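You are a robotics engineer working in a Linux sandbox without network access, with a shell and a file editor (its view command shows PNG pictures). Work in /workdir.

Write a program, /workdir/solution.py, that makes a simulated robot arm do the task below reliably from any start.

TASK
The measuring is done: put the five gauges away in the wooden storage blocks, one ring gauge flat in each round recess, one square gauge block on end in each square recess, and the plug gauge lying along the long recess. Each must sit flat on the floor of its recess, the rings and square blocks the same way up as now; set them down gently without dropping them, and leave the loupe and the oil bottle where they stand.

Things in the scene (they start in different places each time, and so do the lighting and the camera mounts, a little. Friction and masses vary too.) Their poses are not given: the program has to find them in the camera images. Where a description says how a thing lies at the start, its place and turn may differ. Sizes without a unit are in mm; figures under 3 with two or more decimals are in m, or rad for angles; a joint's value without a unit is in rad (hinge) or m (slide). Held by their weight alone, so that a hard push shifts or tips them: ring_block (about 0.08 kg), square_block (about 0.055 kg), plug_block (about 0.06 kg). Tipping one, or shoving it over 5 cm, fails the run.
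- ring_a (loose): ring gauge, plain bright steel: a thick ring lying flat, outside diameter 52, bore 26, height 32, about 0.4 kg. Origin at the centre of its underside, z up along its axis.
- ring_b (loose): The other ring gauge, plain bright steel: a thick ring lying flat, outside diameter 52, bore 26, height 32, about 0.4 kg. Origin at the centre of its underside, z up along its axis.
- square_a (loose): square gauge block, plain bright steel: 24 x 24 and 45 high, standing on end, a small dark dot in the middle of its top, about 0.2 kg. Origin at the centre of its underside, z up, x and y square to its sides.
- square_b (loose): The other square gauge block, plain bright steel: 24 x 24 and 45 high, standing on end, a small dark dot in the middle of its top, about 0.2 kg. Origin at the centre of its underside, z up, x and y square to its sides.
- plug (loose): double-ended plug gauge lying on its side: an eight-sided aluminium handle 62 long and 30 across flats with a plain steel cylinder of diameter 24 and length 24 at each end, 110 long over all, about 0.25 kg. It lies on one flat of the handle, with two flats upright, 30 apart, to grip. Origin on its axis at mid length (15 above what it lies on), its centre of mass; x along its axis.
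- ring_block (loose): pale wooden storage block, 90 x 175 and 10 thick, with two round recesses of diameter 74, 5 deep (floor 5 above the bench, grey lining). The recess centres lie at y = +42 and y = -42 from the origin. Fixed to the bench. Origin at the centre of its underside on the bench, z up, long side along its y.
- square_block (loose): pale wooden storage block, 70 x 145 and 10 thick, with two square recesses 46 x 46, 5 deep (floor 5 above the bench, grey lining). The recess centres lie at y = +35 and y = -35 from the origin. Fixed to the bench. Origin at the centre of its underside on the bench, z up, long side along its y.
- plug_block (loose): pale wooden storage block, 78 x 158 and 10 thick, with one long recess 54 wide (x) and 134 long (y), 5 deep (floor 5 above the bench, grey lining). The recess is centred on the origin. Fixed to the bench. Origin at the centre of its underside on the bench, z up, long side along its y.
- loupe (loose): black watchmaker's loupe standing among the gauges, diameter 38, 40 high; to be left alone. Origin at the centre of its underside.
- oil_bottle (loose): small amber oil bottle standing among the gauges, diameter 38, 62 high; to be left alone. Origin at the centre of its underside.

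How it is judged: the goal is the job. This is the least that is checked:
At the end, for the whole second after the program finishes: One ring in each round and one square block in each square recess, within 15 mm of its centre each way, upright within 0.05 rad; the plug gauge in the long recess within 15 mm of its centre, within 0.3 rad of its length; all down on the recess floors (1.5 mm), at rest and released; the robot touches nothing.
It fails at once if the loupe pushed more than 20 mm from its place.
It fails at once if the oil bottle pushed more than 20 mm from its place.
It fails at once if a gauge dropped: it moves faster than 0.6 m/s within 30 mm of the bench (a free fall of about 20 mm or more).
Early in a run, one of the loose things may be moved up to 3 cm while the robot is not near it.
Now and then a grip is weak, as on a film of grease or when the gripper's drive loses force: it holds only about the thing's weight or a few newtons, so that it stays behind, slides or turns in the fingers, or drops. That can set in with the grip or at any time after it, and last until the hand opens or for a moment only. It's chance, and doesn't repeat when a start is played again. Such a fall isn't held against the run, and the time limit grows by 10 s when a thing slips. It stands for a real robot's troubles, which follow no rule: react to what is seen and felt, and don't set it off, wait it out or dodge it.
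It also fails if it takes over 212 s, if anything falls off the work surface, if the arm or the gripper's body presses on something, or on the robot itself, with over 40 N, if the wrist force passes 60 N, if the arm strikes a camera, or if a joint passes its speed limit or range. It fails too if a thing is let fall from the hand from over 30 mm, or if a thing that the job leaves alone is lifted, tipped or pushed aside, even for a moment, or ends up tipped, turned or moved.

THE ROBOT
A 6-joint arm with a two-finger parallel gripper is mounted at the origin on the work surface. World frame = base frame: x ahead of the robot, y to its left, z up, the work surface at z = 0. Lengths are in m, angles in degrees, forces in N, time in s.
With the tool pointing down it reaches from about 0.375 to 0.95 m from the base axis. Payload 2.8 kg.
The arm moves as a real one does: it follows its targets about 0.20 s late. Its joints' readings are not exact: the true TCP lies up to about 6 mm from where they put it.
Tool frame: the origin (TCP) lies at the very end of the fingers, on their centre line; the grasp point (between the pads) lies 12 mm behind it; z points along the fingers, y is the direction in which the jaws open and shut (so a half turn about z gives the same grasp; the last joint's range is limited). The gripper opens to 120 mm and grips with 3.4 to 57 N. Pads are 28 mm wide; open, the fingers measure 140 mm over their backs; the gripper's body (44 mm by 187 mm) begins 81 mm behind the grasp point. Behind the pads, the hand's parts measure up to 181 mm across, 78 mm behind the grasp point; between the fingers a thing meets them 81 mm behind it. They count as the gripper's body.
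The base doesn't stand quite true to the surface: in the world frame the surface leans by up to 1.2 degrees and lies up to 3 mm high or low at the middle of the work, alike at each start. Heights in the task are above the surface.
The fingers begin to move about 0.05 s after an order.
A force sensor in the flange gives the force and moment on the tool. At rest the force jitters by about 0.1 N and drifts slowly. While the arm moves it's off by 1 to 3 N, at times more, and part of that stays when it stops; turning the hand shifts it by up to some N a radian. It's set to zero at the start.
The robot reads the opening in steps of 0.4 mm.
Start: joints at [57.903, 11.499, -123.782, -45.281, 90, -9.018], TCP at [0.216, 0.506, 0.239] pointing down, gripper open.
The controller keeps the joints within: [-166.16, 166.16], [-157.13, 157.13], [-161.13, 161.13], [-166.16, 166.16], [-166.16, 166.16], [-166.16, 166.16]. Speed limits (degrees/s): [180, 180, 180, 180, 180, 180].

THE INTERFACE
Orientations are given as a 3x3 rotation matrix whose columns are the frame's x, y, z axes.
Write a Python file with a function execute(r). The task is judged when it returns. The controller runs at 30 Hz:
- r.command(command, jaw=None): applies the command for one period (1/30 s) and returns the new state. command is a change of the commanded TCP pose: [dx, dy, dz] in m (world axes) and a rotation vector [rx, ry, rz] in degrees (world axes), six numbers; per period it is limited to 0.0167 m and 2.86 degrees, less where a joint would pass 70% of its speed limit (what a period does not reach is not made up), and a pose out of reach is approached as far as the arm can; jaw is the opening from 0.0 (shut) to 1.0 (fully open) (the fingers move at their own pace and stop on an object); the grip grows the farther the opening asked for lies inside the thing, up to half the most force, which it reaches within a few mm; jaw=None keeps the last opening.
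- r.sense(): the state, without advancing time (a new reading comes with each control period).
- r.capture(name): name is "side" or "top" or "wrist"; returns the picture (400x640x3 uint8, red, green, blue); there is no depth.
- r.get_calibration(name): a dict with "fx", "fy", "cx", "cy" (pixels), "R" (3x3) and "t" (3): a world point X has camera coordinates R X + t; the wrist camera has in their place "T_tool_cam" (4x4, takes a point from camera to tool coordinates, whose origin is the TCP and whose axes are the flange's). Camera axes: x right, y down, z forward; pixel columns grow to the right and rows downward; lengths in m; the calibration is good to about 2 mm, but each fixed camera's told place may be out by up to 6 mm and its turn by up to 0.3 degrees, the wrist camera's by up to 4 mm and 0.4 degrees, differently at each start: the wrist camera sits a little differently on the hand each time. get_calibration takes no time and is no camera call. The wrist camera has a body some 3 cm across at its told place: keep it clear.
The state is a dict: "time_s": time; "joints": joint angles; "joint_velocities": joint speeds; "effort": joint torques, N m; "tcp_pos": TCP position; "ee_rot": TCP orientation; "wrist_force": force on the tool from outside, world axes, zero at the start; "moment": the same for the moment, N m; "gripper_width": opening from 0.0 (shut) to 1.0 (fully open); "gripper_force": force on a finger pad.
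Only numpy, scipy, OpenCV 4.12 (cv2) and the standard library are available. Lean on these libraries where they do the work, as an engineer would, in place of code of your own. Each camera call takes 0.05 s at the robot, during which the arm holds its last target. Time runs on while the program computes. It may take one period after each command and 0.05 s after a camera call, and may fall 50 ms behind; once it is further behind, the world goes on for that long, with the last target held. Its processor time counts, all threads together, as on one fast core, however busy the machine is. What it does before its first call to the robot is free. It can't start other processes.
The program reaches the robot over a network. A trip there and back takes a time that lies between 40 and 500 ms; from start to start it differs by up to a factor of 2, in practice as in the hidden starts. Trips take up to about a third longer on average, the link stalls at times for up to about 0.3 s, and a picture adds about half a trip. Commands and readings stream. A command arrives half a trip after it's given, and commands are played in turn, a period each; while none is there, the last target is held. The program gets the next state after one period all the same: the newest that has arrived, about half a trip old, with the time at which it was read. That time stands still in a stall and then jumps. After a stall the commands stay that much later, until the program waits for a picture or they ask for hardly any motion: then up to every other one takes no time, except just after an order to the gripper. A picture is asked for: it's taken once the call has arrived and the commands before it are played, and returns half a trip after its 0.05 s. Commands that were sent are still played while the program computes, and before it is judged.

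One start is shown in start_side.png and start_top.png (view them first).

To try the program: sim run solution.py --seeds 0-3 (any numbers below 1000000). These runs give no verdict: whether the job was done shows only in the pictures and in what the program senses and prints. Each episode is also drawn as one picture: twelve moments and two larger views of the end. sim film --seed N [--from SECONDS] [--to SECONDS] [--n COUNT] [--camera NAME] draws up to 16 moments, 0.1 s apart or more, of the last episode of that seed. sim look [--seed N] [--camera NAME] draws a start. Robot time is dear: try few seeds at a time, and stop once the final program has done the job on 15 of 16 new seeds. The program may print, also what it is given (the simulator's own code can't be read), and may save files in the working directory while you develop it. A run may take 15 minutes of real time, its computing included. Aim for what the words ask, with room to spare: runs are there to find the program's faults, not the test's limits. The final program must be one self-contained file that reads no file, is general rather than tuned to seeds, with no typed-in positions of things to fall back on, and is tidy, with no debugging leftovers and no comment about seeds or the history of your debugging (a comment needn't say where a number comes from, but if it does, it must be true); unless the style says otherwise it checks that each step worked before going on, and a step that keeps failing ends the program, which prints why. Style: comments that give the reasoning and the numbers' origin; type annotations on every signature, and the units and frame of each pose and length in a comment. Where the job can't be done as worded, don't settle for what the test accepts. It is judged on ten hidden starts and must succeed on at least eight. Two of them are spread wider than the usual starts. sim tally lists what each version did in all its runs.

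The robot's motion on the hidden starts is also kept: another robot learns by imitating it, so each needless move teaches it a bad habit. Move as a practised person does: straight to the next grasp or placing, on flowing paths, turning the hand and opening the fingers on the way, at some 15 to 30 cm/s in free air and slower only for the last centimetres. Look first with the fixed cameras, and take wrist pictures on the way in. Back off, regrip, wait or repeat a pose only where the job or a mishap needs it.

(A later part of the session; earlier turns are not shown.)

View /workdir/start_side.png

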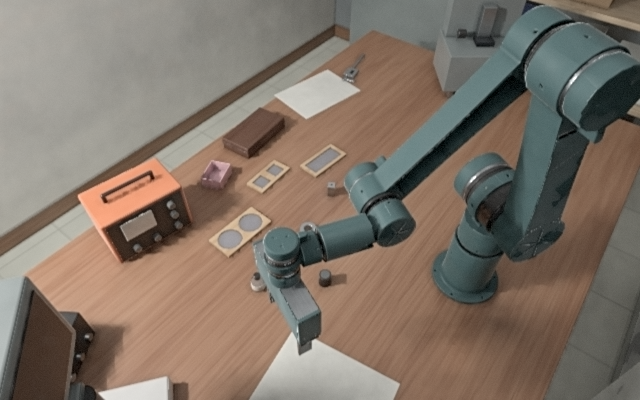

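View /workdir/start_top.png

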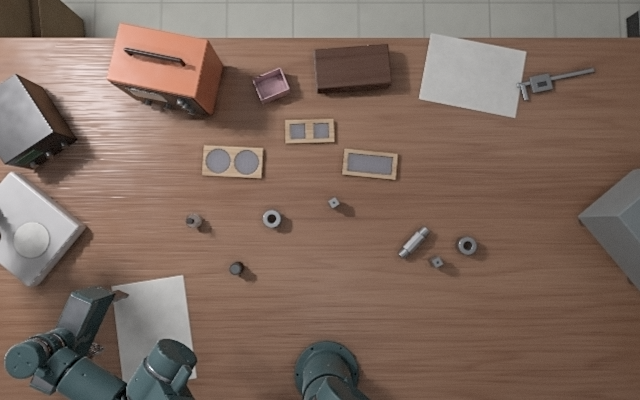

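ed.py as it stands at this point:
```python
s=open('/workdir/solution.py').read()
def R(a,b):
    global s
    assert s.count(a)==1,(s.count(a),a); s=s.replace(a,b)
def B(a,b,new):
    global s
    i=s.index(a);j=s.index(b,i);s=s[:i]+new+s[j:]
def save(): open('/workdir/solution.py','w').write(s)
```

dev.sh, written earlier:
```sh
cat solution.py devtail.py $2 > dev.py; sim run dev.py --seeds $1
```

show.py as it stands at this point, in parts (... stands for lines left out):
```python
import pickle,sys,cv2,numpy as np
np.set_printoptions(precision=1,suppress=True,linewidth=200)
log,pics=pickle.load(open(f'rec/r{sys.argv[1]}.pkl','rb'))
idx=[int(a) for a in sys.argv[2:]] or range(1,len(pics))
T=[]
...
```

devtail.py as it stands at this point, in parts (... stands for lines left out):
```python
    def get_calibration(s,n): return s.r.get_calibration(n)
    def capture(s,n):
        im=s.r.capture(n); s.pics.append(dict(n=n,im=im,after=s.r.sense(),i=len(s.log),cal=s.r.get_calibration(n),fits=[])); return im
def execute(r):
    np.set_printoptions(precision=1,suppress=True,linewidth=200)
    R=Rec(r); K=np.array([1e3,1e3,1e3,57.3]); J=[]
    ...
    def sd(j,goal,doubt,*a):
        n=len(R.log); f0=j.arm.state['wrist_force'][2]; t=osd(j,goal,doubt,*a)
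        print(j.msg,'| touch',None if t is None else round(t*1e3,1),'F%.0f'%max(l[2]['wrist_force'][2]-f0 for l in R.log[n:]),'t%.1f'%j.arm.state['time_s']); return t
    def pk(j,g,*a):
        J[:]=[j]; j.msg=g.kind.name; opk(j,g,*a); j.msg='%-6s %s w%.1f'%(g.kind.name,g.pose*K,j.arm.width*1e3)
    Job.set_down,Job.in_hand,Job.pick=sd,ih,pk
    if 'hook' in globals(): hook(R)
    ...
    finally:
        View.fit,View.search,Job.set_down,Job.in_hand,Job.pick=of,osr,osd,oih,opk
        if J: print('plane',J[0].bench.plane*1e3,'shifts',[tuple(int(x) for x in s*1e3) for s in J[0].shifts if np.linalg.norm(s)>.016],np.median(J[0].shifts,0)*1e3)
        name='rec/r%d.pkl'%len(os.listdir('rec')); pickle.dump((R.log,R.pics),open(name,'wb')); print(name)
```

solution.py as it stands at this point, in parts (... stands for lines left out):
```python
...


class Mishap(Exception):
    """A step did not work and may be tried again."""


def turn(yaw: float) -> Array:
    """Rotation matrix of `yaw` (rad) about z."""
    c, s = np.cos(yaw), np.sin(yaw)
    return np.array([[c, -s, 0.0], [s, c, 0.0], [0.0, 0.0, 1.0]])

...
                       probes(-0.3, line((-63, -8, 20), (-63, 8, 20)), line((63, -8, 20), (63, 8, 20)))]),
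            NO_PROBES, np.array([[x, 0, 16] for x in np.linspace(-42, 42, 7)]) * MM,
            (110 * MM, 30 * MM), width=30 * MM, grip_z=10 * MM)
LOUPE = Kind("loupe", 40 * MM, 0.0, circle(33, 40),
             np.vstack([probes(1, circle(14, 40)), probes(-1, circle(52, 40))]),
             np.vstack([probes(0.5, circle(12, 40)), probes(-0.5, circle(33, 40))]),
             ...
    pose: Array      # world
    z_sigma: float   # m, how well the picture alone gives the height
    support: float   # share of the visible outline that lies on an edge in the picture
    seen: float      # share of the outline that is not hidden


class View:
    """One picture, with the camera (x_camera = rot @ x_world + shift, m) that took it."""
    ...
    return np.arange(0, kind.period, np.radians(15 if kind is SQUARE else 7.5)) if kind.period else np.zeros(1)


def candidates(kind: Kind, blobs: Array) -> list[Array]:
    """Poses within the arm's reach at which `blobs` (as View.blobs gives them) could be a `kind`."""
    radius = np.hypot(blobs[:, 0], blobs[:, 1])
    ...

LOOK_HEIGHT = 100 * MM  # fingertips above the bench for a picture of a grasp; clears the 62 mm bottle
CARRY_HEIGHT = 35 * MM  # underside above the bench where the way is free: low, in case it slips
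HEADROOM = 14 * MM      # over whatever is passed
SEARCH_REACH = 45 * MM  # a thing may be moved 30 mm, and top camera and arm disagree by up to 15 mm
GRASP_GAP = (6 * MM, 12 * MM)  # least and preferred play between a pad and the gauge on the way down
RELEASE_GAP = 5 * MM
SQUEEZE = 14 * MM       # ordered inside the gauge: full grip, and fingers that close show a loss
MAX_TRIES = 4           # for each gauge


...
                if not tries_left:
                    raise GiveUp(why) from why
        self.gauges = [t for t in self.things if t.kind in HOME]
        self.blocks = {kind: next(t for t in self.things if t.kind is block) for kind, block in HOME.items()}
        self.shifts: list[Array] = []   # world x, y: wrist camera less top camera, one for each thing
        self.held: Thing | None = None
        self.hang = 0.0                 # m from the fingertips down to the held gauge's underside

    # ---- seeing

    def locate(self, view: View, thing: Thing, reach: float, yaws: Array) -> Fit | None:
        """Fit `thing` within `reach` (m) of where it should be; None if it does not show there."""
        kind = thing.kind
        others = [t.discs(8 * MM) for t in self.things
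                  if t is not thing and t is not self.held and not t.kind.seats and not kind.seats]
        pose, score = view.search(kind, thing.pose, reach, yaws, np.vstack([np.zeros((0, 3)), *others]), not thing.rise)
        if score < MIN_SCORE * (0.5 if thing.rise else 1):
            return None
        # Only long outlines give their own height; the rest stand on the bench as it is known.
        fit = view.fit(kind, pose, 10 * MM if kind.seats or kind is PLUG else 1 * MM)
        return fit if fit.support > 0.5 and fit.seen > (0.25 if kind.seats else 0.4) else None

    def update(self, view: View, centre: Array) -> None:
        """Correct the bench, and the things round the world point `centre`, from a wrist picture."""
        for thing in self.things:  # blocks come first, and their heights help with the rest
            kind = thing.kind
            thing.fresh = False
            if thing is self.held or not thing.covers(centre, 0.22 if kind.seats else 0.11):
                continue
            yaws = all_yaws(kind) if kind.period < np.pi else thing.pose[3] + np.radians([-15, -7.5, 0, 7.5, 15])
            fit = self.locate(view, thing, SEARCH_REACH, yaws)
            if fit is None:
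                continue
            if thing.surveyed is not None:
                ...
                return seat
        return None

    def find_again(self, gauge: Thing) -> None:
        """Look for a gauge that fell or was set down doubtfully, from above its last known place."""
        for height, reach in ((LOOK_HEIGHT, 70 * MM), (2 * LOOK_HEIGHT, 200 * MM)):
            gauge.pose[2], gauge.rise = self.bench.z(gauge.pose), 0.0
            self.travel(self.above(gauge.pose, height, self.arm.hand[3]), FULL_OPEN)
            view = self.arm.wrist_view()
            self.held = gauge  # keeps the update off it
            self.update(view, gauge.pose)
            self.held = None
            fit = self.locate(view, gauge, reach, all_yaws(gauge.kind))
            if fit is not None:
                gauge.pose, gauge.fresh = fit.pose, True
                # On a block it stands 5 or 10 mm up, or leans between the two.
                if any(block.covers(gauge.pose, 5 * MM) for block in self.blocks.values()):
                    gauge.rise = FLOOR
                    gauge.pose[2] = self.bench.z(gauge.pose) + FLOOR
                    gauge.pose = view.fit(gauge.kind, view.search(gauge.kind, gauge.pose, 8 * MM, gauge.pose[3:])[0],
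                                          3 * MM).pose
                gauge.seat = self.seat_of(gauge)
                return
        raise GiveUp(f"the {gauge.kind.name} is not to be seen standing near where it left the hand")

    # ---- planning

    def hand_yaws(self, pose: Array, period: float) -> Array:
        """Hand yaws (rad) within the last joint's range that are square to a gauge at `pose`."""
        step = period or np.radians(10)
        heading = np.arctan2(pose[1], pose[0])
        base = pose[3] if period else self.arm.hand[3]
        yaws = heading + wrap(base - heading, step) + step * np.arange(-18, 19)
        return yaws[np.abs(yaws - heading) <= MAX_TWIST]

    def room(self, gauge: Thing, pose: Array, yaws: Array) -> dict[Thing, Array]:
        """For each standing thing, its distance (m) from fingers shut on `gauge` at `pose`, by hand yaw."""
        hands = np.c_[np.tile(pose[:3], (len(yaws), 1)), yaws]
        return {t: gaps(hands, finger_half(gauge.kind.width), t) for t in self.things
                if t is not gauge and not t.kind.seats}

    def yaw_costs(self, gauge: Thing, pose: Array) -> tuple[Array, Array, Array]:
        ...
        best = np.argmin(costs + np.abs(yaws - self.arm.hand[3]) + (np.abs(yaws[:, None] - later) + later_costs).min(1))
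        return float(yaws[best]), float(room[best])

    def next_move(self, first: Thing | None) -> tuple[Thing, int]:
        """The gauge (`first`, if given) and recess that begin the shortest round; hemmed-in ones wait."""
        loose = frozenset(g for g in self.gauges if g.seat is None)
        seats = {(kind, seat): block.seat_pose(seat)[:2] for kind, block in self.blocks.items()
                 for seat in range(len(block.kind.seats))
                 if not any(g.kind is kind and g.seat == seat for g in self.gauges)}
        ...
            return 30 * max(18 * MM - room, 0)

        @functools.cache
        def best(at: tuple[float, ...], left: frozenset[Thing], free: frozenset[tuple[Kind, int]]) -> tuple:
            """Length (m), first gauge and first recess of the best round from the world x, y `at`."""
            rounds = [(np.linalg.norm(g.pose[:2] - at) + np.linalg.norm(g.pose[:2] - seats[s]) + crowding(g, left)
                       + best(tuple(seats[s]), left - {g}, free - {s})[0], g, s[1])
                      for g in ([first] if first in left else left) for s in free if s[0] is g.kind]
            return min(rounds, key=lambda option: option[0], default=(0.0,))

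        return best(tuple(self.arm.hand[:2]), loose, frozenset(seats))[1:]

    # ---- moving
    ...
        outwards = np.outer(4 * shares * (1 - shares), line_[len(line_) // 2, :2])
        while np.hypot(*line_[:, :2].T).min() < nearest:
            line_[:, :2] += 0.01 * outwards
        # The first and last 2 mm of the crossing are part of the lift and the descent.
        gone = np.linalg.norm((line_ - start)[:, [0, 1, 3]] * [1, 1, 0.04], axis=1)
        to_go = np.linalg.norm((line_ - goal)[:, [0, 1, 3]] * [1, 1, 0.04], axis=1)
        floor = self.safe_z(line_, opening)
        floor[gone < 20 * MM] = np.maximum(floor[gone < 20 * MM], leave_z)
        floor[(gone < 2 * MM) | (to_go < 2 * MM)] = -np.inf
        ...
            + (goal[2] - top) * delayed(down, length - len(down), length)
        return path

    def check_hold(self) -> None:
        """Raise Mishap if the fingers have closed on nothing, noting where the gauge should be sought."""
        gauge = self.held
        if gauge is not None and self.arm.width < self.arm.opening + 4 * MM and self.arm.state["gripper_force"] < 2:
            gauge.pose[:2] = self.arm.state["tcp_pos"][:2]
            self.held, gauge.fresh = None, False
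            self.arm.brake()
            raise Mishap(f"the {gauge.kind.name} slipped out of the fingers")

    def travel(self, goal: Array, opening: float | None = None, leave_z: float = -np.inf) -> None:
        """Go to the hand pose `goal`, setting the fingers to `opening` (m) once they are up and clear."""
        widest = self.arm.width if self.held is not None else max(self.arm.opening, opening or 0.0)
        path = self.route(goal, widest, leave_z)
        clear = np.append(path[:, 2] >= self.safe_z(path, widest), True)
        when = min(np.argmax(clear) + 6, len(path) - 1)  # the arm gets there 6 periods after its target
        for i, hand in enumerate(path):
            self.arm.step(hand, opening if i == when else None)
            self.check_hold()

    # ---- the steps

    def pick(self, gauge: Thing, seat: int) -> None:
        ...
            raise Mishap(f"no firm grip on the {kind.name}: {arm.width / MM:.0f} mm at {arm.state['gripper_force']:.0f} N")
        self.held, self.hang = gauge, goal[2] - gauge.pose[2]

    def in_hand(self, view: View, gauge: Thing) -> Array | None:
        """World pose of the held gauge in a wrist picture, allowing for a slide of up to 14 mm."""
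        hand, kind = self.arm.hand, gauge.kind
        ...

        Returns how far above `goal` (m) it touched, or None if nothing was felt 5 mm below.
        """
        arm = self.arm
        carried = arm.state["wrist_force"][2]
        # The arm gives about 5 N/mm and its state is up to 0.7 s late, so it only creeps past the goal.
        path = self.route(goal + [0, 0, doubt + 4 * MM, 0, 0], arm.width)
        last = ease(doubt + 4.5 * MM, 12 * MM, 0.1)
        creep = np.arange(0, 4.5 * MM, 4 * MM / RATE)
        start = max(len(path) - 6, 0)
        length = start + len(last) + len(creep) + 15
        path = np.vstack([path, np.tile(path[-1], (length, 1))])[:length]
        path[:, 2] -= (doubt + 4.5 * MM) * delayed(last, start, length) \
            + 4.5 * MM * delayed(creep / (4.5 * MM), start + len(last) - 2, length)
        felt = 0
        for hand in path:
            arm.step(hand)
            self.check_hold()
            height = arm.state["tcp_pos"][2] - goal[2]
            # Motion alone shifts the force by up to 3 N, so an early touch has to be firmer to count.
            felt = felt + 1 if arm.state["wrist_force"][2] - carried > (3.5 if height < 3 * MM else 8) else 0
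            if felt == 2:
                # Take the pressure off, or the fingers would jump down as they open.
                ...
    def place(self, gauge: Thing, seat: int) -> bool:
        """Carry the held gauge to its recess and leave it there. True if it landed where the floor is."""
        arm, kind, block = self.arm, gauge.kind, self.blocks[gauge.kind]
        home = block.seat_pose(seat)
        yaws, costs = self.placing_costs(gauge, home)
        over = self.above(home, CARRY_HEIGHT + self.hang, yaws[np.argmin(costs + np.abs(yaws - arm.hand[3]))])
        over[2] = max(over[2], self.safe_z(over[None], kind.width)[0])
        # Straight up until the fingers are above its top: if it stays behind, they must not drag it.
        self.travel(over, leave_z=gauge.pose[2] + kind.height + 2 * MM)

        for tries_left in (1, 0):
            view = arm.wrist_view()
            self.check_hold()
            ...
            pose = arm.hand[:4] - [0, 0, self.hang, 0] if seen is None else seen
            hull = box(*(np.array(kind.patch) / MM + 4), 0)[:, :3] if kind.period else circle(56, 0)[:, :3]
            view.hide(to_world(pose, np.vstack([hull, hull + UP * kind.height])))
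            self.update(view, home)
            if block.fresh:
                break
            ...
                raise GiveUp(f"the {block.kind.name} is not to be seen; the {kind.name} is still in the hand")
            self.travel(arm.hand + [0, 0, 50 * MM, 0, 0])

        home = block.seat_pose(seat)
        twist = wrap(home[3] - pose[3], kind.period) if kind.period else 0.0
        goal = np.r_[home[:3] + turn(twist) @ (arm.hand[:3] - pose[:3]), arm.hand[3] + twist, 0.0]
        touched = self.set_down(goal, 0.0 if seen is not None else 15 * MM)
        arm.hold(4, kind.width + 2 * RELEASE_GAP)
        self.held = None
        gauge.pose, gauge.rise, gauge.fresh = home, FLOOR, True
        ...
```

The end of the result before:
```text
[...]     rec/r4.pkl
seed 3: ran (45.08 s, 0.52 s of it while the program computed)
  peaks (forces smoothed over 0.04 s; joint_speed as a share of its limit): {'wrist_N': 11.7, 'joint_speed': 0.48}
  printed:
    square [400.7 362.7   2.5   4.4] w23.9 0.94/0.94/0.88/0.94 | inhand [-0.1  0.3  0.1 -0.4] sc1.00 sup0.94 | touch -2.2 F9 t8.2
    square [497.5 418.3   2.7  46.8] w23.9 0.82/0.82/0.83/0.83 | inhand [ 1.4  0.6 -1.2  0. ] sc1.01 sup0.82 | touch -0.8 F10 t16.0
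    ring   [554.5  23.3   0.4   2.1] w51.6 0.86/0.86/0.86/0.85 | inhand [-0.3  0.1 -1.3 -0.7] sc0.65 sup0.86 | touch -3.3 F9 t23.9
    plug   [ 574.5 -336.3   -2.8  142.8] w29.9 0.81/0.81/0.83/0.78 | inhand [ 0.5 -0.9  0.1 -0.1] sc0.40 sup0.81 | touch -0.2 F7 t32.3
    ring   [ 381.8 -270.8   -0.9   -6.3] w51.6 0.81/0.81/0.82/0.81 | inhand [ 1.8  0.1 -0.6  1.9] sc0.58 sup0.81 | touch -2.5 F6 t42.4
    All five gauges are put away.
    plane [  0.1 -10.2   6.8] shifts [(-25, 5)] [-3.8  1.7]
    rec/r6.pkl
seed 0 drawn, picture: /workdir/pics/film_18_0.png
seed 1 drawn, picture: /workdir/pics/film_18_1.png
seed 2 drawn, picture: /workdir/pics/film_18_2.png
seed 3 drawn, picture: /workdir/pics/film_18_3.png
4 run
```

```bash
cd /workdir; cat > tr.py <<'E'
import pickle,sys,numpy as np,cv2
np.set_printoptions(precision=1,suppress=True,linewidth=200)
log,pics=pickle.load(open(f'rec/r{sys.argv[1]}.pkl','rb'))
if len(sys.argv)>2:
    for c,j,s in log[::int(sys.argv[4]) if len(sys.argv)>4 else 1]:
        if float(sys.argv[2])<s['time_s']<float(sys.argv[3]): print('%.2f'%s['time_s'],j and round(j*120),s['tcp_pos']*1e3,s['wrist_force'],'%.1f %.1f'%(s['gripper_width']*120,s['gripper_force']))
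t=np.array([l[2]['time_s'] for l in log]);t,i=np.unique(t,return_index=True);P=np.array([log[k][2]['tcp_pos'] for k in i]);W=np.array([log[k][2]['gripper_width'] for k in i]);J=np.array([log[k][2]['joints'][5] for k in i])
v=np.linalg.norm(np.gradient(P,t,axis=0),axis=1)
im=np.full((1000,1900,3),255,np.uint8)
for row in range(2):
    x=(t-25*row)*75
    for y,c in((v*1000,(0,0,255)),(P[:,2]*2000,(255,0,0)),(W*120,(0,150,0))): cv2.polylines(im,[np.c_[x,320*row+310-y].astype(np.int32)],False,c,1)
    for k in range(26): cv2.putText(im,str(k+25*row),(k*75,320*row+322),0,.4,(0,0,0))
cv2.polylines(im,[np.c_[500-P[:,1]*800,1200-P[:,0]*750].astype(np.int32)],False,(0,0,0),1)
cv2.polylines(im,[np.c_[1450-P[:,1]*800,980-P[:,2]*1200].astype(np.int32)],False,(0,0,0),1)
cv2.imwrite('m2.png',im)
E
python3 tr.py 7 12.3 14.3; python3 tr.py 6
```

View /workdir/m2.png

```text
12.31 None [435.5 242.9  14. ] [ 2.3 -1.4  0.2] 47.8 0.0
12.34 None [435.8 243.   14.2] [ 2.4 -1.3  0.5] 47.8 0.0
12.38 None [436.1 243.2  14.3] [ 2.1 -1.3  0.4] 47.8 0.0
12.41 None [436.2 243.2  14.3] [ 1.7 -1.6  0. ] 47.8 0.0
12.44 None [436.3 243.2  14.4] [ 2.1 -1.2  0.2] 46.0 0.0
12.47 None [436.5 243.1  14.4] [ 2.4 -1.7  0.6] 40.0 0.0
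12.51 None [436.6 243.2  14.4] [ 3.  -1.3  0.2] 32.5 0.0
12.53 None [436.4 243.6  14.4] [ 2.2  1.4 -0.3] 26.2 0.6
12.56 None [436.7 243.   14.4] [ 3.  -3.1  0.3] 23.9 28.4
12.59 None [436.7 243.2  14.4] [ 2.3 -0.8 -1. ] 23.9 28.4
12.64 None [436.7 243.1  14.4] [ 2.7 -1.5 -0.7] 23.9 28.4
12.66 None [436.7 243.1  14.4] [ 3.2 -1.4 -0.7] 23.9 28.4
12.68 None [436.7 243.1  14.4] [ 2.4 -1.7 -0.4] 23.9 28.4
12.71 None [436.7 243.2  14.4] [ 2.4 -1.5 -0.2] 23.9 28.4
12.75 None [436.8 243.2  14.4] [ 1.9 -1.6  0.5] 23.9 16.0
12.78 None [436.8 243.2  14.4] [ 2.6 -1.3  0.7] 23.9 6.3
12.84 None [436.8 243.2  14.2] [ 3.1 -1.4  0.4] 23.9 4.6
12.88 None [436.8 243.2  14.1] [ 2.9 -1.3  0.5] 23.9 4.5
12.91 None [436.9 243.2  14.1] [ 2.9 -1.7  0.4] 23.9 4.5
12.93 None [436.8 243.2  14.1] [ 2.8 -1.4  0.3] 23.9 4.5
12.97 None [436.8 243.2  14.1] [ 3.2 -1.8  0.3] 23.9 4.5
12.98 None [436.8 243.2  14.1] [ 3.1 -1.6  0.3] 23.9 4.5
13.02 None [436.8 243.2  14.1] [ 3.7 -1.6 -0.6] 23.9 4.5
13.07 None [436.8 243.2  15.7] [ 2.7 -1.4 -2.2] 23.9 4.5
13.11 None [437.6 243.5  18.5] [ 2.1 -1.4 -2.1] 23.9 4.5
13.14 None [439.  244.   22.5] [ 3.4 -2.4 -1.4] 23.9 4.5
13.17 None [439.8 244.3  25.9] [ 1.8 -1.3 -0.2] 23.9 4.5
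13.20 None [440.3 244.5  30.4] [ 2.7 -1.8 -0.4] 23.9 4.5
13.23 None [440.6 244.5  34.7] [ 2.6 -1.7 -1. ] 23.9 4.5
13.27 None [441.  244.5  38.8] [ 1.8 -1.5 -0.8] 23.9 4.5
13.31 None [442.1 244.5  43.5] [ 2.1 -2.4  0.2] 20.9 1.2
13.34 None [443.3 243.7  46.3] [ 2.9 -1.4  0.8] 15.3 0.0
13.37 None [443.8 242.9  47.8] [ 3.1 -0.6  0.9] 13.1 0.0
13.40 None [443.9 241.1  48.4] [ 1.7 -0.8  0.8] 11.6 0.0
13.42 None [443.8 240.1  48.3] [ 1.6 -0.3  0.6] 11.2 0.0
13.45 None [444.8 237.9  47.6] [ 0.5 -0.6  0.6] 10.5 0.0
13.48 None [447.9 235.6  47.2] [ 0.4 -0.8 -0.9] 10.5 0.0
13.52 None [452.7 233.2  47.6] [ 0.7 -0.4 -0.8] 10.1 0.0
13.57 None [462.6 229.6  49.3] [ 1.3 -1.3 -0.1] 10.1 0.0
13.60 None [469.9 226.7  50.5] [ 2.  -1.3 -0.7] 10.1 0.0
13.63 None [477.4 223.4  51.4] [ 1.3 -2.1 -0.5] 10.1 0.0
13.66 None [483.1 220.8  51.7] [ 2.4 -1.5  0.6] 10.1 0.0
13.69 None [490.7 217.   51.8] [ 3.2 -0.8  0.3] 10.1 0.0
13.74 None [502.2 211.   51.9] [ 2.6 -2.2  0.3] 10.1 0.0
13.78 None [509.1 207.4  52.1] [ 3.4 -2.7  1.6] 10.1 0.0
13.81 None [515.  204.4  52.3] [ 2.6 -3.1  0.5] 10.1 0.0
13.83 None [518.5 202.5  52.4] [ 2.8 -3.4  0.3] 10.1 0.0
13.87 None [522.1 200.4  52.3] [ 2.8 -2.2  0.3] 10.1 0.0
13.90 None [524.3 199.   52. ] [ 3.  -2.8  0.2] 10.1 0.0
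13.93 None [525.2 198.4  51.6] [ 3.1 -3.2 -0. ] 10.1 0.0
13.97 None [524.9 198.3  51. ] [ 2.  -2.2  1.2] 10.1 0.0
14.01 120 [524.1 198.5  50.4] [ 2.7 -1.7 -0.3] 10.1 0.0
14.03 None [523.9 198.5  50.3] [ 2.5 -1.8 -0.7] 10.1 0.0
14.06 None [523.8 198.2  50.1] [ 3.  -1.4  0.1] 10.1 0.0
14.08 None [523.5 198.   49.9] [ 3.7 -2.   0.6] 10.1 0.0
14.12 None [522.4 197.8  49.8] [ 3.3 -2.6 -1.4] 10.1 0.0
14.15 None [521.8 197.8  51.5] [ 2.3 -1.4 -2.9] 10.1 0.0
14.18 None [522.3 198.   55.6] [ 3.9 -2.9 -1.1] 10.1 0.0
14.21 None [522.2 198.5  59.4] [ 4.8 -2.8 -0.4] 10.1 0.0
14.24 None [520.8 199.8  64.5] [ 4.5 -3.2 -0.4] 10.1 0.0
```

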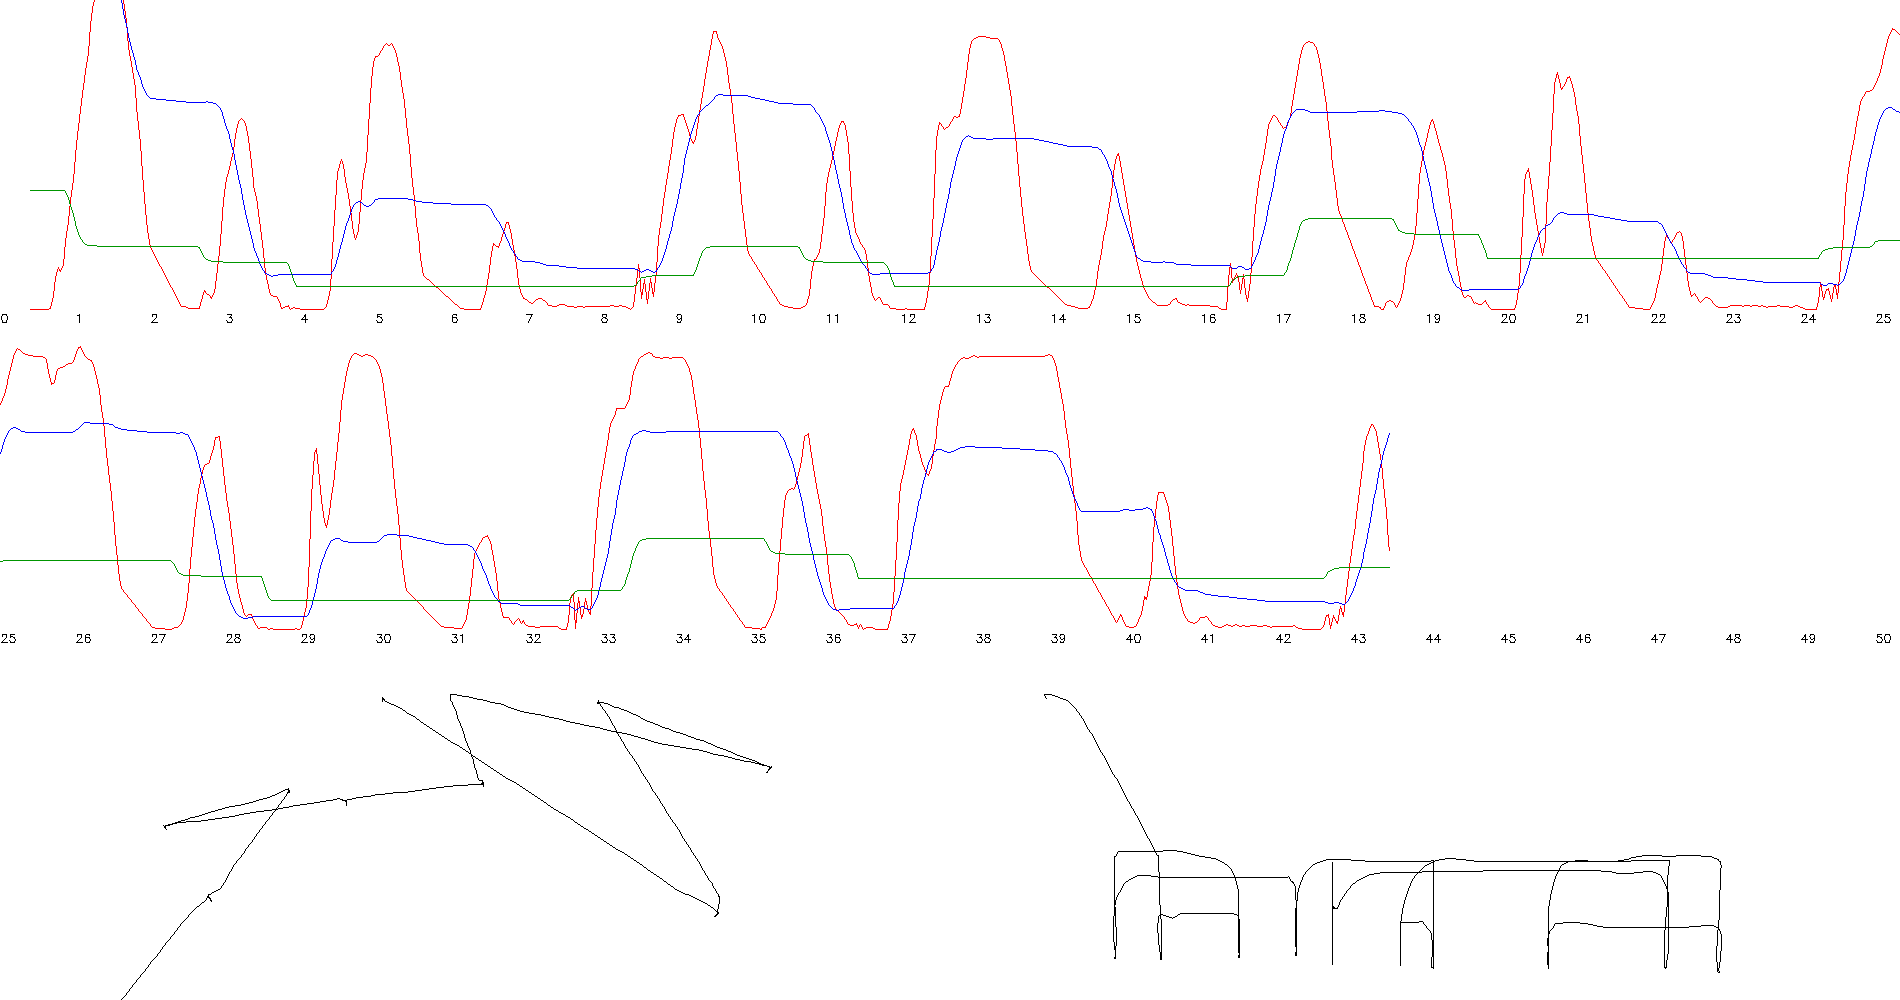

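```bash
cd /workdir; python3 - <<'E'
from ed import *
R('''    """A step did not work and may be tried again."""
''','''    """A step did not work and may be tried again."""


class WeakGrip(Mishap):
    """The grip failed while the gauge could still be put straight back."""
''')
R('''LOUPE = Kind(''','''FALLEN = Kind("fallen square", 24 * MM, np.pi, box(44.4, 23.4, 24),
              np.vstack([probes(1, box(35, 14, 24)), probes(-1, box(57, 36, 24))]), NO_PROBES,
              np.array([[-11, 0, 17], [11, 0, 17]]) * MM, (45 * MM, 24 * MM), width=24 * MM, grip_z=7 * MM)
LOUPE = Kind(''')
R("RELEASE_GAP = 5 * MM\n","RELEASE_GAP = 8 * MM    # the hand strays up to 5 mm sideways in a brisk lift\nFIRM = 15.0             # N on a pad; a sound grip gives 28\n")
R("HEADROOM = 14 * MM ","HEADROOM = 16 * MM ")
R('''        self.hang = 0.0                 # m from the fingertips down to the held gauge's underside
''','''        self.hang = 0.0                 # m from the fingertips down to the held gauge's underside
        self.gripped_at = self.arm.hand  # hand pose of the latest grasp
''')
B("    def locate(","    def update(",'''    def locate(self, view: View, thing: Thing, reach: float, yaws: Array) -> Fit | None:
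        """Fit `thing` within `reach` (m) of where it should be; None if it does not show there."""
        kind = thing.kind
        taken = [t.discs(8 * MM) for t in self.things
                 if t is not thing and t is not self.held and not t.kind.seats and not kind.seats]
        pose, score = view.search(kind, thing.pose, reach, yaws, np.vstack([np.zeros((0, 3)), *taken]), not thing.rise)
        if score < MIN_SCORE * (0.5 if thing.rise else 1):
            return None
        # Only long outlines give their own height; the rest stand on the bench as it is known.
        fit = view.fit(kind, pose, 10 * MM if kind.seats or kind is PLUG else 3 * MM if thing.rise else 1 * MM)
        fit.score = score
        return fit if fit.support > 0.5 and fit.seen > (0.25 if kind.seats else 0.4) else None

''')
R("    seen: float      # share of the outline that is not hidden\n","    seen: float      # share of the outline that is not hidden\n    score: float = 0.0  # of the search that led to it\n")
R('''            yaws = all_yaws(kind) if kind.period < np.pi else thing.pose[3] + np.radians([-15, -7.5, 0, 7.5, 15])
            fit = self.locate(view, thing, SEARCH_REACH, yaws)
''','''            fit = self.locate(view, thing, 12 * MM if thing.rise else SEARCH_REACH, near_yaws(kind, thing.pose[3]))
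''')
R('''def candidates(''','''def near_yaws(kind: Kind, yaw: float) -> Array:
    """Yaws (rad) to try for a `kind` that was last seen at `yaw`."""
    return all_yaws(kind) if kind.period < np.pi else yaw + np.radians([-15, -7.5, 0, 7.5, 15])


def candidates(''')
B("    def find_again(","    # ---- planning",'''    def find_again(self, gauge: Thing) -> None:
        """Look for a gauge that fell or was set down doubtfully, from above its last known place."""
        last, kinds = gauge.pose.copy(), [SQUARE, FALLEN] if gauge.kind in (SQUARE, FALLEN) else [gauge.kind]
        for height, reach in ((LOOK_HEIGHT, 70 * MM), (2 * LOOK_HEIGHT, 180 * MM)):
            self.travel(self.above(last, height, self.arm.hand[3]), FULL_OPEN)
            view = self.arm.wrist_view()
            self.update(view, last, skip=gauge)
            # It may be on the bench or on a block: 5 or 10 mm up, or leaning between the two.
            options = []
            for kind, rise in itertools.product(kinds, (0.0, FLOOR)):
                gauge.kind, gauge.rise, gauge.pose = kind, rise, np.r_[last[:2], self.bench.z(last) + rise, 0.0]
                fit = self.locate(view, gauge, reach, all_yaws(kind))
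                if fit and fit.support > 0.65 and bool(rise) == any(b.covers(fit.pose, 0.0) for b in self.blocks.values()):
                    options.append((fit.support + fit.score, kind, rise, fit.pose))
            if options:
                _, gauge.kind, gauge.rise, gauge.pose = max(options, key=lambda option: option[0])
                gauge.fresh, gauge.surveyed = True, None
                gauge.seat = None if gauge.kind is FALLEN else self.seat_of(gauge)
                return
        raise GiveUp(f"the {kinds[0].name} is not to be seen near where it was last")

    def doubtful(self) -> list[Thing]:
        """The stored gauges whose recess is in plain view of the wrist or top camera but does not show them."""
        wrist, top = self.arm.wrist_view(), self.arm.fixed_view("top")
        # The arm stands over the line from the base to the hand; these boxes (m) allow for its elbow and wrist.
        reach, heading = np.hypot(*self.arm.hand[:2]), np.arctan2(self.arm.hand[1], self.arm.hand[0])
        for along, height in (((0.0, reach - 0.1), 0.6), ((reach - 0.2, reach + 0.11), 0.35)):
            top.hide(np.array(list(itertools.product(along, (-0.13, 0.13), (0.15, height)))) @ turn(heading).T)
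        missing = []
        for gauge in self.gauges:
            outline = to_world(gauge.pose, gauge.kind.edges[:, :3])
            views = [v for v in (wrist, top) if v.sample(v.clear, v.project(outline)[None]).mean() > 0.95]
            if views and not any(self.locate(v, gauge, 22 * MM, near_yaws(gauge.kind, gauge.pose[3])) for v in views):
                missing.append(gauge)
        return missing

''')
R('''    def update(self, view: View, centre: Array) -> None:
        """Correct the bench, and the things round the world point `centre`, from a wrist picture."""''','''    def update(self, view: View, centre: Array, skip: Thing | None = None) -> None:
        """Correct the bench, and the things but `skip` round the world point `centre`, from a wrist picture."""''')
R("if thing is self.held or not thing.covers(centre","if thing is skip or not thing.covers(centre")
R("self.update(view, home)","self.update(view, home, skip=gauge)")
R("[:, [0, 1, 3]] * [1, 1, 0.04], axis=1)\n        to_go","* [1, 1, 0, 0.04, 0.04], axis=1)\n        to_go")
R("[:, [0, 1, 3]] * [1, 1, 0.04]","* [1, 1, 0, 0.04, 0.04]")
s=__import__('ed').s
R("start)* [","start) * [");R("goal)* [","goal) * [")
R("# The first and last 2 mm of the crossing are part of the lift and the descent.","# The first and last 2 mm of the crossing (turns taken at a 40 mm lever) belong to lift and descent.")
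B("    def check_hold(","    def travel(",'''    def check_hold(self) -> None:
        """Raise a Mishap if the held gauge is gone, or if the grip fails as it is being lifted."""
        arm, gauge = self.arm, self.held
        if gauge is None or arm.state["gripper_force"] > FIRM:
            return
        if arm.width < arm.opening + 4 * MM and arm.state["gripper_force"] < 2:
            gauge.pose[:2] = arm.state["tcp_pos"][:2]
            self.held, gauge.fresh = None, False
            arm.brake()
            raise Mishap(f"the {gauge.kind.name} slipped out of the fingers")
        # Farther on, a weak grip is left to hold if it can: the recess is as near as any safe place.
        if arm.width > gauge.kind.width - 3 * MM and np.linalg.norm(arm.hand - self.gripped_at) < 22 * MM:
            arm.brake()
            for hand in self.route(self.gripped_at, arm.width):
                arm.step(hand)
            arm.hold(4)
            self.release()
            raise WeakGrip(f"the grip on the {gauge.kind.name} went weak")

''')
B("    def pick(","    def in_hand(",'''    def grip(self, gauge: Thing, goal: Array, opening: float) -> None:
        """Go down to the hand pose `goal` with the fingers `opening` (m) apart, and close them on `gauge`."""
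        arm, kind = self.arm, gauge.kind
        unloaded = arm.state["wrist_force"][2]
        for i, hand in enumerate([*self.route(goal, opening), *[goal] * 3]):
            arm.step(hand, None if i else opening)
            if arm.state["wrist_force"][2] - unloaded > 12:
                raise Mishap(f"the fingers met something on the way down to the {kind.name}")
        arm.hold(1, kind.width - SQUEEZE)
        for _ in range(45):  # 1.5 s covers the closing and the slowest link
            arm.hold(1)
            if arm.state["gripper_force"] > FIRM or arm.width < arm.opening + 2 * MM:
                break
        width, force = arm.width, arm.state["gripper_force"]
        if force <= FIRM or abs(width - kind.width) > 5 * MM:
            arm.hold(10, opening)
            trouble = Mishap if abs(width - kind.width) > 5 * MM else WeakGrip
            raise trouble(f"no firm grip on the {kind.name}: {width / MM:.0f} mm at {force:.0f} N")
        self.held, self.hang, self.gripped_at = gauge, goal[2] - gauge.pose[2], goal

    def release(self) -> None:
        """Open the fingers a little. They act 4 periods sooner than the arm, so the next move can follow."""
        self.arm.hold(3, self.held.kind.width + 2 * RELEASE_GAP)
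        self.held = None

    def pick(self, gauge: Thing, home: Array, just_seen: bool) -> None:
        """Go to `gauge`, look unless it was `just_seen` from close by, and grip it to suit the pose `home`."""
        arm, kind = self.arm, gauge.kind
        if not (just_seen and np.linalg.norm(arm.hand[:3] - gauge.pose[:3]) < 1.25 * LOOK_HEIGHT):
            self.travel(self.above(gauge.pose, LOOK_HEIGHT, self.grasp_yaw(gauge, home)[0]), kind.width + 40 * MM)
            self.update(arm.wrist_view(), gauge.pose)
            if not gauge.fresh:
                raise Mishap(f"the {kind.name} is not where it was")
        yaw, room = self.grasp_yaw(gauge, home)
        if room < GRASP_GAP[0] + 2 * MM:
            raise GiveUp(f"there is no room for the fingers round the {kind.name}")
        opening = kind.width + 2 * np.clip(room / 2, *GRASP_GAP)
        goal = self.above(gauge.pose, gauge.rise + kind.grip_z, yaw)
        if any(gaps(goal[None], finger_half(opening), block)[0] < 3 * MM for block in self.blocks.values()):
            goal[2] = max(goal[2], self.bench.z(goal) + 14 * MM)  # over the 10 mm block beside it
        self.grip(gauge, goal, opening)

    def carry(self, home: Array) -> None:
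        """Take the held gauge to just above the world pose `home`, turned to fit there."""
        gauge = self.held
        yaws, costs = self.placing_costs(gauge, home)
        over = self.above(home, CARRY_HEIGHT + self.hang, yaws[np.argmin(costs + np.abs(yaws - self.arm.hand[3]))])
        over[2] = max(over[2], self.safe_z(over[None], gauge.kind.width)[0])
        # Straight up until the fingers are above its top: if it stays behind, they must not drag it.
        self.travel(over, leave_z=gauge.pose[2] + gauge.kind.height + 2 * MM)

''')
B("        arm = self.arm\n        carried","        felt = 0",'''        arm = self.arm
        carried = arm.state["wrist_force"][2]
        goal = goal - [0, 0, 1.5 * MM, 0, 0]  # in trials the touch came this much later than the pictures said
        # The arm gives about 5 N/mm and its state is up to 0.7 s late, so it only creeps past the goal.
        path = self.route(goal + [0, 0, doubt + 4 * MM, 0, 0], arm.width)
        slow, creep = ease(doubt + 4.5 * MM, 15 * MM, 0.15), np.linspace(0, 1, RATE)
        start = max(len(path) - 7, 0)
        length = start + len(slow) + len(creep) + 15
        path = np.vstack([path, np.tile(path[-1], (length, 1))])[:length]
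        path[:, 2] -= (doubt + 4.5 * MM) * delayed(slow, start, length) \\
            + 4.5 * MM * delayed(creep, start + len(slow) - 2, length)
''')
R("(3.5 if height < 3 * MM else 8)","(3.5 if height < 4 * MM else 8)")
B("        home = block.seat_pose(seat)\n        yaws","        for tries_left in (1, 0)",'''        home = block.seat_pose(seat)
        self.carry(home)
''')
B("        arm.hold(4, kind.width + 2","def execute",'''        self.release()
        gauge.pose, gauge.rise, gauge.fresh = home, FLOOR, True
        # The rim is 5 mm above the floor, so a touch nearer to the floor than to the rim is inside.
        return seen is not None and touched is not None and abs(touched) < FLOOR / 2 + 1 * MM * (touched < 0)

    def turning_place(self, gauge: Thing) -> Array:
        """World pose near a fallen square at which it can be stood up.

        It must lie across the arm's heading, so that the lean comes from the fifth joint. Leaning 45
        degrees, camera and hand come down to 55 mm, up to 200 mm away along it and 100 mm to each side.
        """
        steps = np.arange(-0.4, 0.41, 0.02)
        xy = gauge.pose[:2] + np.array(sorted(itertools.product(steps, steps), key=np.linalg.norm))
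        radius, heading = np.hypot(*xy.T), np.arctan2(xy[:, 1], xy[:, 0])
        spots = np.c_[xy, self.bench.z(xy), heading + np.pi / 2]
        # The bench is known to be free only among the things of the job.
        headings = [np.arctan2(t.pose[1], t.pose[0]) for t in self.blocks.values()]
        free = (radius > 0.42) & (radius < 0.58) & (heading > min(headings) - 0.1) & (heading < max(headings) + 0.1)
        for thing in self.things:
            if thing is not gauge:
                tall = thing.rise + thing.kind.height > 48 * MM
                free &= gaps(spots, (0.2, 0.1) if tall else (0.06, 0.035), thing) > 15 * MM
        if not free.any():
            raise GiveUp("there is no room to stand the fallen square up")
        return spots[np.argmax(free)]

    def top_end(self, gauge: Thing, yaw: float) -> int:
        """Look at the end of a fallen square that faces the heading `yaw` (rad): 1 if it has the dot, else -1."""
        ahead = turn(yaw)[:, 0]
        self.travel(self.above(gauge.pose + np.r_[60 * MM * ahead, 0], 70 * MM, yaw), FULL_OPEN)
        view = self.arm.wrist_view()
        self.update(view, gauge.pose)
        if not gauge.fresh:
            raise Mishap("the fallen square is not where it was put")
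        face = np.r_[gauge.pose[:3], yaw + wrap(gauge.pose[3] - yaw, np.pi)]
        y, z = np.meshgrid(np.arange(-8, 9), np.arange(6, 19))
        points = np.c_[np.full(y.size, 22.5), y.ravel(), z.ravel()] * MM
        light = view.sample(view.light, view.project(to_world(face, points))[None]).reshape(y.shape)
        # The face mirrors the bench in level bands; the dot makes the middle of a band darker than its ends.
        return 1 if np.min(light[:, 6:11].mean(1) / light[:, [0, 1, -2, -1]].mean(1)) < 0.8 else -1

    def stand_up(self, gauge: Thing) -> None:
        """Stand a fallen square on its end: grip it leaning 45 degrees over its top, then lean the other way."""
        arm, spot = self.arm, self.turning_place(gauge)
        if np.linalg.norm(spot[:2] - gauge.pose[:2]) > 10 * MM or abs(wrap(spot[3] - gauge.pose[3], np.pi)) > 0.3:
            self.pick(gauge, spot, just_seen=True)
            self.carry(spot)
            self.set_down(self.above(spot, self.hang, arm.hand[3]), 2 * gauge.rise)
            self.release()
            gauge.pose, gauge.rise = spot, 0.0
        yaws = self.hand_yaws(gauge.pose, np.pi)
        yaw = yaws[np.argmin(np.abs(yaws - arm.hand[3]))]
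        lean = np.pi / 4 * self.top_end(gauge, yaw)
        # At 45 degrees a corner of the 28 mm pad hangs 10 mm below the TCP.
        goal = self.above(gauge.pose, 14 * MM, yaw + wrap(gauge.pose[3] - yaw, np.pi)) + [0, 0, 0, 0, lean]
        self.grip(gauge, goal, FALLEN.width + 2 * GRASP_GAP[1])
        upright = self.above(goal, SQUARE.height / 2, goal[3]) - [0, 0, 0, 0, lean]
        self.travel(upright + [0, 0, 20 * MM, 0, 0], leave_z=upright[2] + 15 * MM)
        self.set_down(upright, 3 * MM)
        self.release()
        gauge.kind = SQUARE

    def put_away(self, gauge: Thing, seat: int) -> None:
        """Store `gauge`, in the recess `seat` if that is still free, taking it up again after a mishap."""
        block = self.blocks[gauge.kind]
        for attempt in range(MAX_TRIES):
            try:
                just_seen = attempt > 0
                if gauge.kind is FALLEN:
                    self.stand_up(gauge)
                    just_seen = False
                self.pick(gauge, block.seat_pose(seat), just_seen)
                if not self.place(gauge, seat):
                    raise Mishap(f"the {gauge.kind.name} did not land as expected")
                gauge.seat = seat
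            except Mishap as why:
                print(f"{self.arm.state['time_s']:.1f} s: {why}")
                if not isinstance(why, WeakGrip) or gauge.kind is FALLEN:
                    self.find_again(gauge)
            if gauge.seat is not None:
                return
        raise GiveUp(f"a {gauge.kind.name} is still not stored after {MAX_TRIES} tries")

    def run(self) -> None:
        """Put every gauge away, then check the result from above and put right what is wrong."""
        for _ in range(3):
            while any(gauge.seat is None for gauge in self.gauges):
                self.put_away(*self.next_move())
            self.travel(self.above(self.arm.hand, LOOK_HEIGHT, self.arm.hand[3]))
            for gauge in self.doubtful():
                print(f"{self.arm.state['time_s']:.1f} s: a {gauge.kind.name} needs a closer look")
                self.find_again(gauge)
            if all(gauge.seat is not None for gauge in self.gauges):
                return
        raise GiveUp("the gauges do not stay in their recesses")


''')
R("def next_move(self, first: Thing | None)","def next_move(self)")
R("The gauge (`first`, if given) and recess","The gauge and recess")
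R("for g in ([first] if first in left else left) for s in free if s[0] is g.kind]","for g in loose if g in left for s in seats if s in free and s[0] is self.blocks[g.kind]]")
R("loose = frozenset(g for g in self.gauges if g.seat is None)","loose = [g for g in self.gauges if g.seat is None]")
R("loose, frozenset(seats))","frozenset(loose), frozenset(seats))")
B("        seats = {(kind, seat)","        rooms =",'''        used = [(self.blocks[g.kind], g.seat) for g in self.gauges]
        seats = {(block, seat): block.seat_pose(seat)[:2] for block in self.blocks.values()
                 for seat in range(len(block.kind.seats)) if (block, seat) not in used}
''')
R("frozenset[tuple[Kind, int]]","frozenset[tuple[Thing, int]]")
R("for kind, block in HOME.items()}\n","for kind, block in HOME.items()}\n        self.blocks[FALLEN] = self.blocks[SQUARE]\n")
R("Store `gauge`, in the recess `seat` if that is still free, taking","Store `gauge` in its block's recess `seat`, taking")
R("MAX_TRIES = 4 ","MAX_TRIES = 5 ")
save()
d=open('devtail.py').read()
d=d.replace("def pk(j,g,*a):","def pk(j,g,*a,**kw):").replace("opk(j,g,*a)","opk(j,g,*a,**kw)")
d=d.replace("name='rec/r%d.pkl'%len(os.listdir('rec'))","name='rec/r%d.pkl'%(time.time()*100%1e6)")
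open('devtail.py','w').write(d)
E
sh dev.sh 4-9 | grep -v drawn
```

```text
seed 4: ran (46.28 s, 0.48 s of it while the program computed)
  peaks (forces smoothed over 0.04 s; joint_speed as a share of its limit): {'wrist_N': 13.94, 'joint_speed': 0.46}
  printed:
    ring   [321.6 384.5   0.  -11.3] w52.0 0.71/0.71/0.72/0.72 | inhand [ 2.  -0.2  0.   5.6] sc0.79 sup0.71 | touch 1.0 F15 t9.4
    square [ 378.1 -383.1   -7.3   22.7] w23.9 0.80/0.80/0.88/0.81 | inhand [4.1 0.3 1.1 0.1] sc0.96 sup0.80 | touch 1.6 F11 t17.2
    plug   [527.9 238.4  -5.1  43.2] w29.9 0.73/0.73/0.70/0.70 | inhand [-0.6 -0.8  0.5  0.8] sc0.40 sup0.73 | touch 0.7 F8 t24.7
    ring   [573.6 384.8  -5.2  -7.3] w52.0 0.72/0.72/0.70/0.72 | inhand [-0.1  0.2 -0.1 -7. ] sc0.75 sup0.72 | touch 0.0 F11 t34.2
    square [ 413.9 -335.    -6.4   40.1] w23.9 0.93/0.93/0.82/0.82 | inhand [2.8 0.1 1.1 1.6] sc0.91 sup0.93 | touch 1.6 F12 t42.8
    All five gauges are put away.
    plane [-5.4 -9.2  4.4] shifts [] [ 0.7 -1.2]
    rec/r101590.pkl
seed 5: ran (46.76 s, 0.76 s of it while the program computed)
  peaks (forces smoothed over 0.04 s; joint_speed as a share of its limit): {'wrist_N': 11.08, 'joint_speed': 0.47}
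  printed:
    plug   [432.4 451.3  -2.2  45.8] w29.9 0.74/0.74/0.71/0.71 | inhand [-0.5 -0.8  1.  -0.8] sc0.42 sup0.74 | touch 1.5 F12 t8.2
    ring   [461.1 110.8  -2.2 -12.1] w50.5 0.78/0.78/0.78/0.74 | inhand [ 1.4 -0.6 -0.  -6.4] sc0.86 sup0.78 | touch 0.6 F6 t15.3
    square [385.9 198.8  -1.8  30. ] w23.9 0.82/0.82/0.82/0.88 | inhand [ 0.8 -0.1 -1.5 -0.5] sc1.17 sup0.82 | touch -4.4 F6 t24.8
    24.9 s: the square did not land as expected
    square [ 511.7 -256.2   -4.    81.3] w23.9 0.94/0.94/1.00/1.00 | inhand [ 1.1 -0.5 -5.8  0.2] sc1.15 sup0.94 | touch None F1 t33.6
    33.7 s: the square did not land as expected
    ring   [ 372.  -290.1   -3.5    8.5] w52.3 0.80/0.80/0.76/0.78 | inhand [ 2.4 -0.9 -0.  -2.9] sc0.60 sup0.80 | touch -0.3 F10 t43.5
    All five gauges are put away.
    plane [ -2.8 -11.    4.6] shifts [(46, -44)] [ 0.1 -3.5]
    rec/r101458.pkl
seed 6: ran (50.93 s, 0.56 s of it while the program computed)
  peaks (forces smoothed over 0.04 s; joint_speed as a share of its limit): {'wrist_N': 9.27, 'joint_speed': 0.49}
  printed:
    square [ 428.5 -107.7    1.1   45.7] w23.9 0.78/0.78/0.76/0.78 | inhand [-0.1 -1.2 -0.8  0.1] sc1.20 sup0.78 | touch -2.9 F9 t9.7
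    ring   [ 368.4 -466.8    0.2   13. ] w52.0 0.73/0.73/0.70/0.73 | inhand [-0.2 -1.1 -1.6 -1. ] sc0.92 sup0.73 | touch 0.4 F9 t20.6
    square [513.1 211.2   1.1   6.2] w23.9 0.72/0.72/0.78/0.78 | inhand [ 0.7 -0.7 -2.4  3.3] sc1.18 sup0.72 | touch None F3 t29.4
    29.5 s: the square did not land as expected
    plug   [ 427.8 -259.4   -0.6   38.8] w29.9 0.77/0.77/0.78/0.79 | inhand [ 1.6 -1.2  0.6  0.2] sc0.34 sup0.77 | touch -0.6 F9 t39.3
    ring   [541.9  78.4   0.4  -9. ] w51.6 0.68/0.68/0.71/0.44 | inhand [ 1.8 -0.5  0.8  1.4] sc0.95 sup0.68 | touch -0.6 F9 t47.5
    All five gauges are put away.
    plane [ 0.4 -0.7  2.5] shifts [(-16, -12)] [-2.  -0.1]
    rec/r101632.pkl
seed 7: ran (47.36 s, 0.62 s of it while the program computed)
  peaks (forces smoothed over 0.04 s; joint_speed as a share of its limit): {'wrist_N': 14.22, 'joint_speed': 0.32}
  printed:
    square [456.7 499.5   0.   61.4] w23.9 0.87/0.87/0.87/0.87 | inhand [ 0.7  1.8 -0.4  2.6] sc1.01 sup0.87 | touch -0.6 F8 t8.3
    ring   [450.5  65.7  -1.6  -7. ] w50.8 0.86/0.86/0.95/0.85 | inhand [2.9 1.  2.4 0.1] sc0.60 sup0.86 | touch 1.2 F10 t15.5
    plug   [377.1 235.3  -0.1  43. ] w29.9 0.74/0.74/0.61/0.49 | inhand [ 1.8  1.6  1.  -0.4] sc0.39 sup0.74 | touch -1.0 F8 t24.1
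    square [ 476.9 -384.5   -4.4   58.6] w23.9 0.94/0.94/0.94/0.94 | inhand [ 1.4  1.7 -1.2  0.4] sc1.03 sup0.94 | touch -0.1 F7 t32.2
    ring   [ 451.  -262.9   -3.7    8.9] w50.5 0.86/0.86/0.86/0.85 | inhand [  3.4   0.2  -0.  -20.1] sc0.65 sup0.86 | touch 5.3 F16 t41.1
    41.2 s: the ring did not land as expected
    43.3 s: a square needs a closer look
    All five gauges are put away.
    plane [-2.4 -1.1  6.8] shifts [(18, 7)] [-1.2  1.1]
    rec/r101465.pkl
seed 8: ran (50.18 s, 0.66 s of it while the program computed)
  peaks (forces smoothed over 0.04 s; joint_speed as a share of its limit): {'wrist_N': 13.34, 'joint_speed': 0.27}
  printed:
    plug   [302.9 365.3   2.1  77.3] w29.9 0.73/0.73/0.73/0.53 | inhand [1.8 0.9 0.2 0. ] sc0.38 sup0.73 | touch -1.5 F10 t8.7
    square [ 441.4 -212.8   -4.1   23.7] w23.9 0.93/0.93/0.93/0.93 | inhand [2.5 2.3 2.5 0.4] sc1.12 sup0.93 | touch -1.2 F9 t17.9
    ring   [432.5 190.1   0.5  -5.9] w51.2 0.88/0.88/0.88/0.85 | inhand [ 1.5  1.3 -0.  -4.1] sc0.67 sup0.88 | touch 0.3 F7 t26.1
    ring   [ 572.6 -343.    -5.6   11.1] w50.5 0.88/0.88/0.83/0.85 | inhand [-0.6  1.8 -0.   5.5] sc0.76 sup0.88 | touch -1.1 F8 t34.0
    square [ 296.4 -358.8   -5.6    1.1] w23.9 0.93/0.93/0.93/0.93 | inhand [5.  1.6 8.2 0.9] sc1.11 sup0.93 | touch 2.0 F10 t44.2
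    45.8 s: a plug needs a closer look
    All five gauges are put away.
    plane [-1.8  0.2 11.1] shifts [] [-4.6  1.1]
    rec/r104887.pkl
seed 9: ran (42.46 s, 0.33 s of it while the program computed)
  peaks (forces smoothed over 0.04 s; joint_speed as a share of its limit): {'wrist_N': 8.43, 'joint_speed': 0.48}
  printed:
    ring   [418.1 451.5   0.4   6.5] w52.0 0.76/0.76/0.81/0.73 | inhand [-0.4 -1.2 -0.4 -2.2] sc0.72 sup0.76 | touch -0.6 F7 t7.1
    square [429.1 170.6   0.2  36.9] w23.9 0.76/0.76/0.76/0.76 | inhand [ 2.9 -1.5  1.9  0.1] sc0.99 sup0.76 | touch 0.9 F10 t14.0
    plug   [474.1  12.8  -0.9  71.1] w29.9 0.73/0.73/0.63/0.34 | inhand [ 1.1 -1.   1.1 -0.5] sc0.38 sup0.73 | touch -0.9 F9 t21.8
    square [ 401.6 -189.4   -1.7   25.2] w23.9 0.83/0.83/0.83/0.83 | inhand [ 1.5 -0.9 -1.2  1.4] sc1.02 sup0.83 | touch -3.4 F6 t30.6
    ring   [ 440.  -130.    -1.4  -10.6] w52.0 0.69/0.69/0.75/0.76 | inhand [ 0.6 -1.5  0.3  1.1] sc0.57 sup0.69 | touch -0.1 F9 t39.2
    All five gauges are put away.
    plane [-1.1 -9.   5.1] shifts [(-20, 11)] [-8.9 -4.9]
    rec/r104160.pkl
6 run
```

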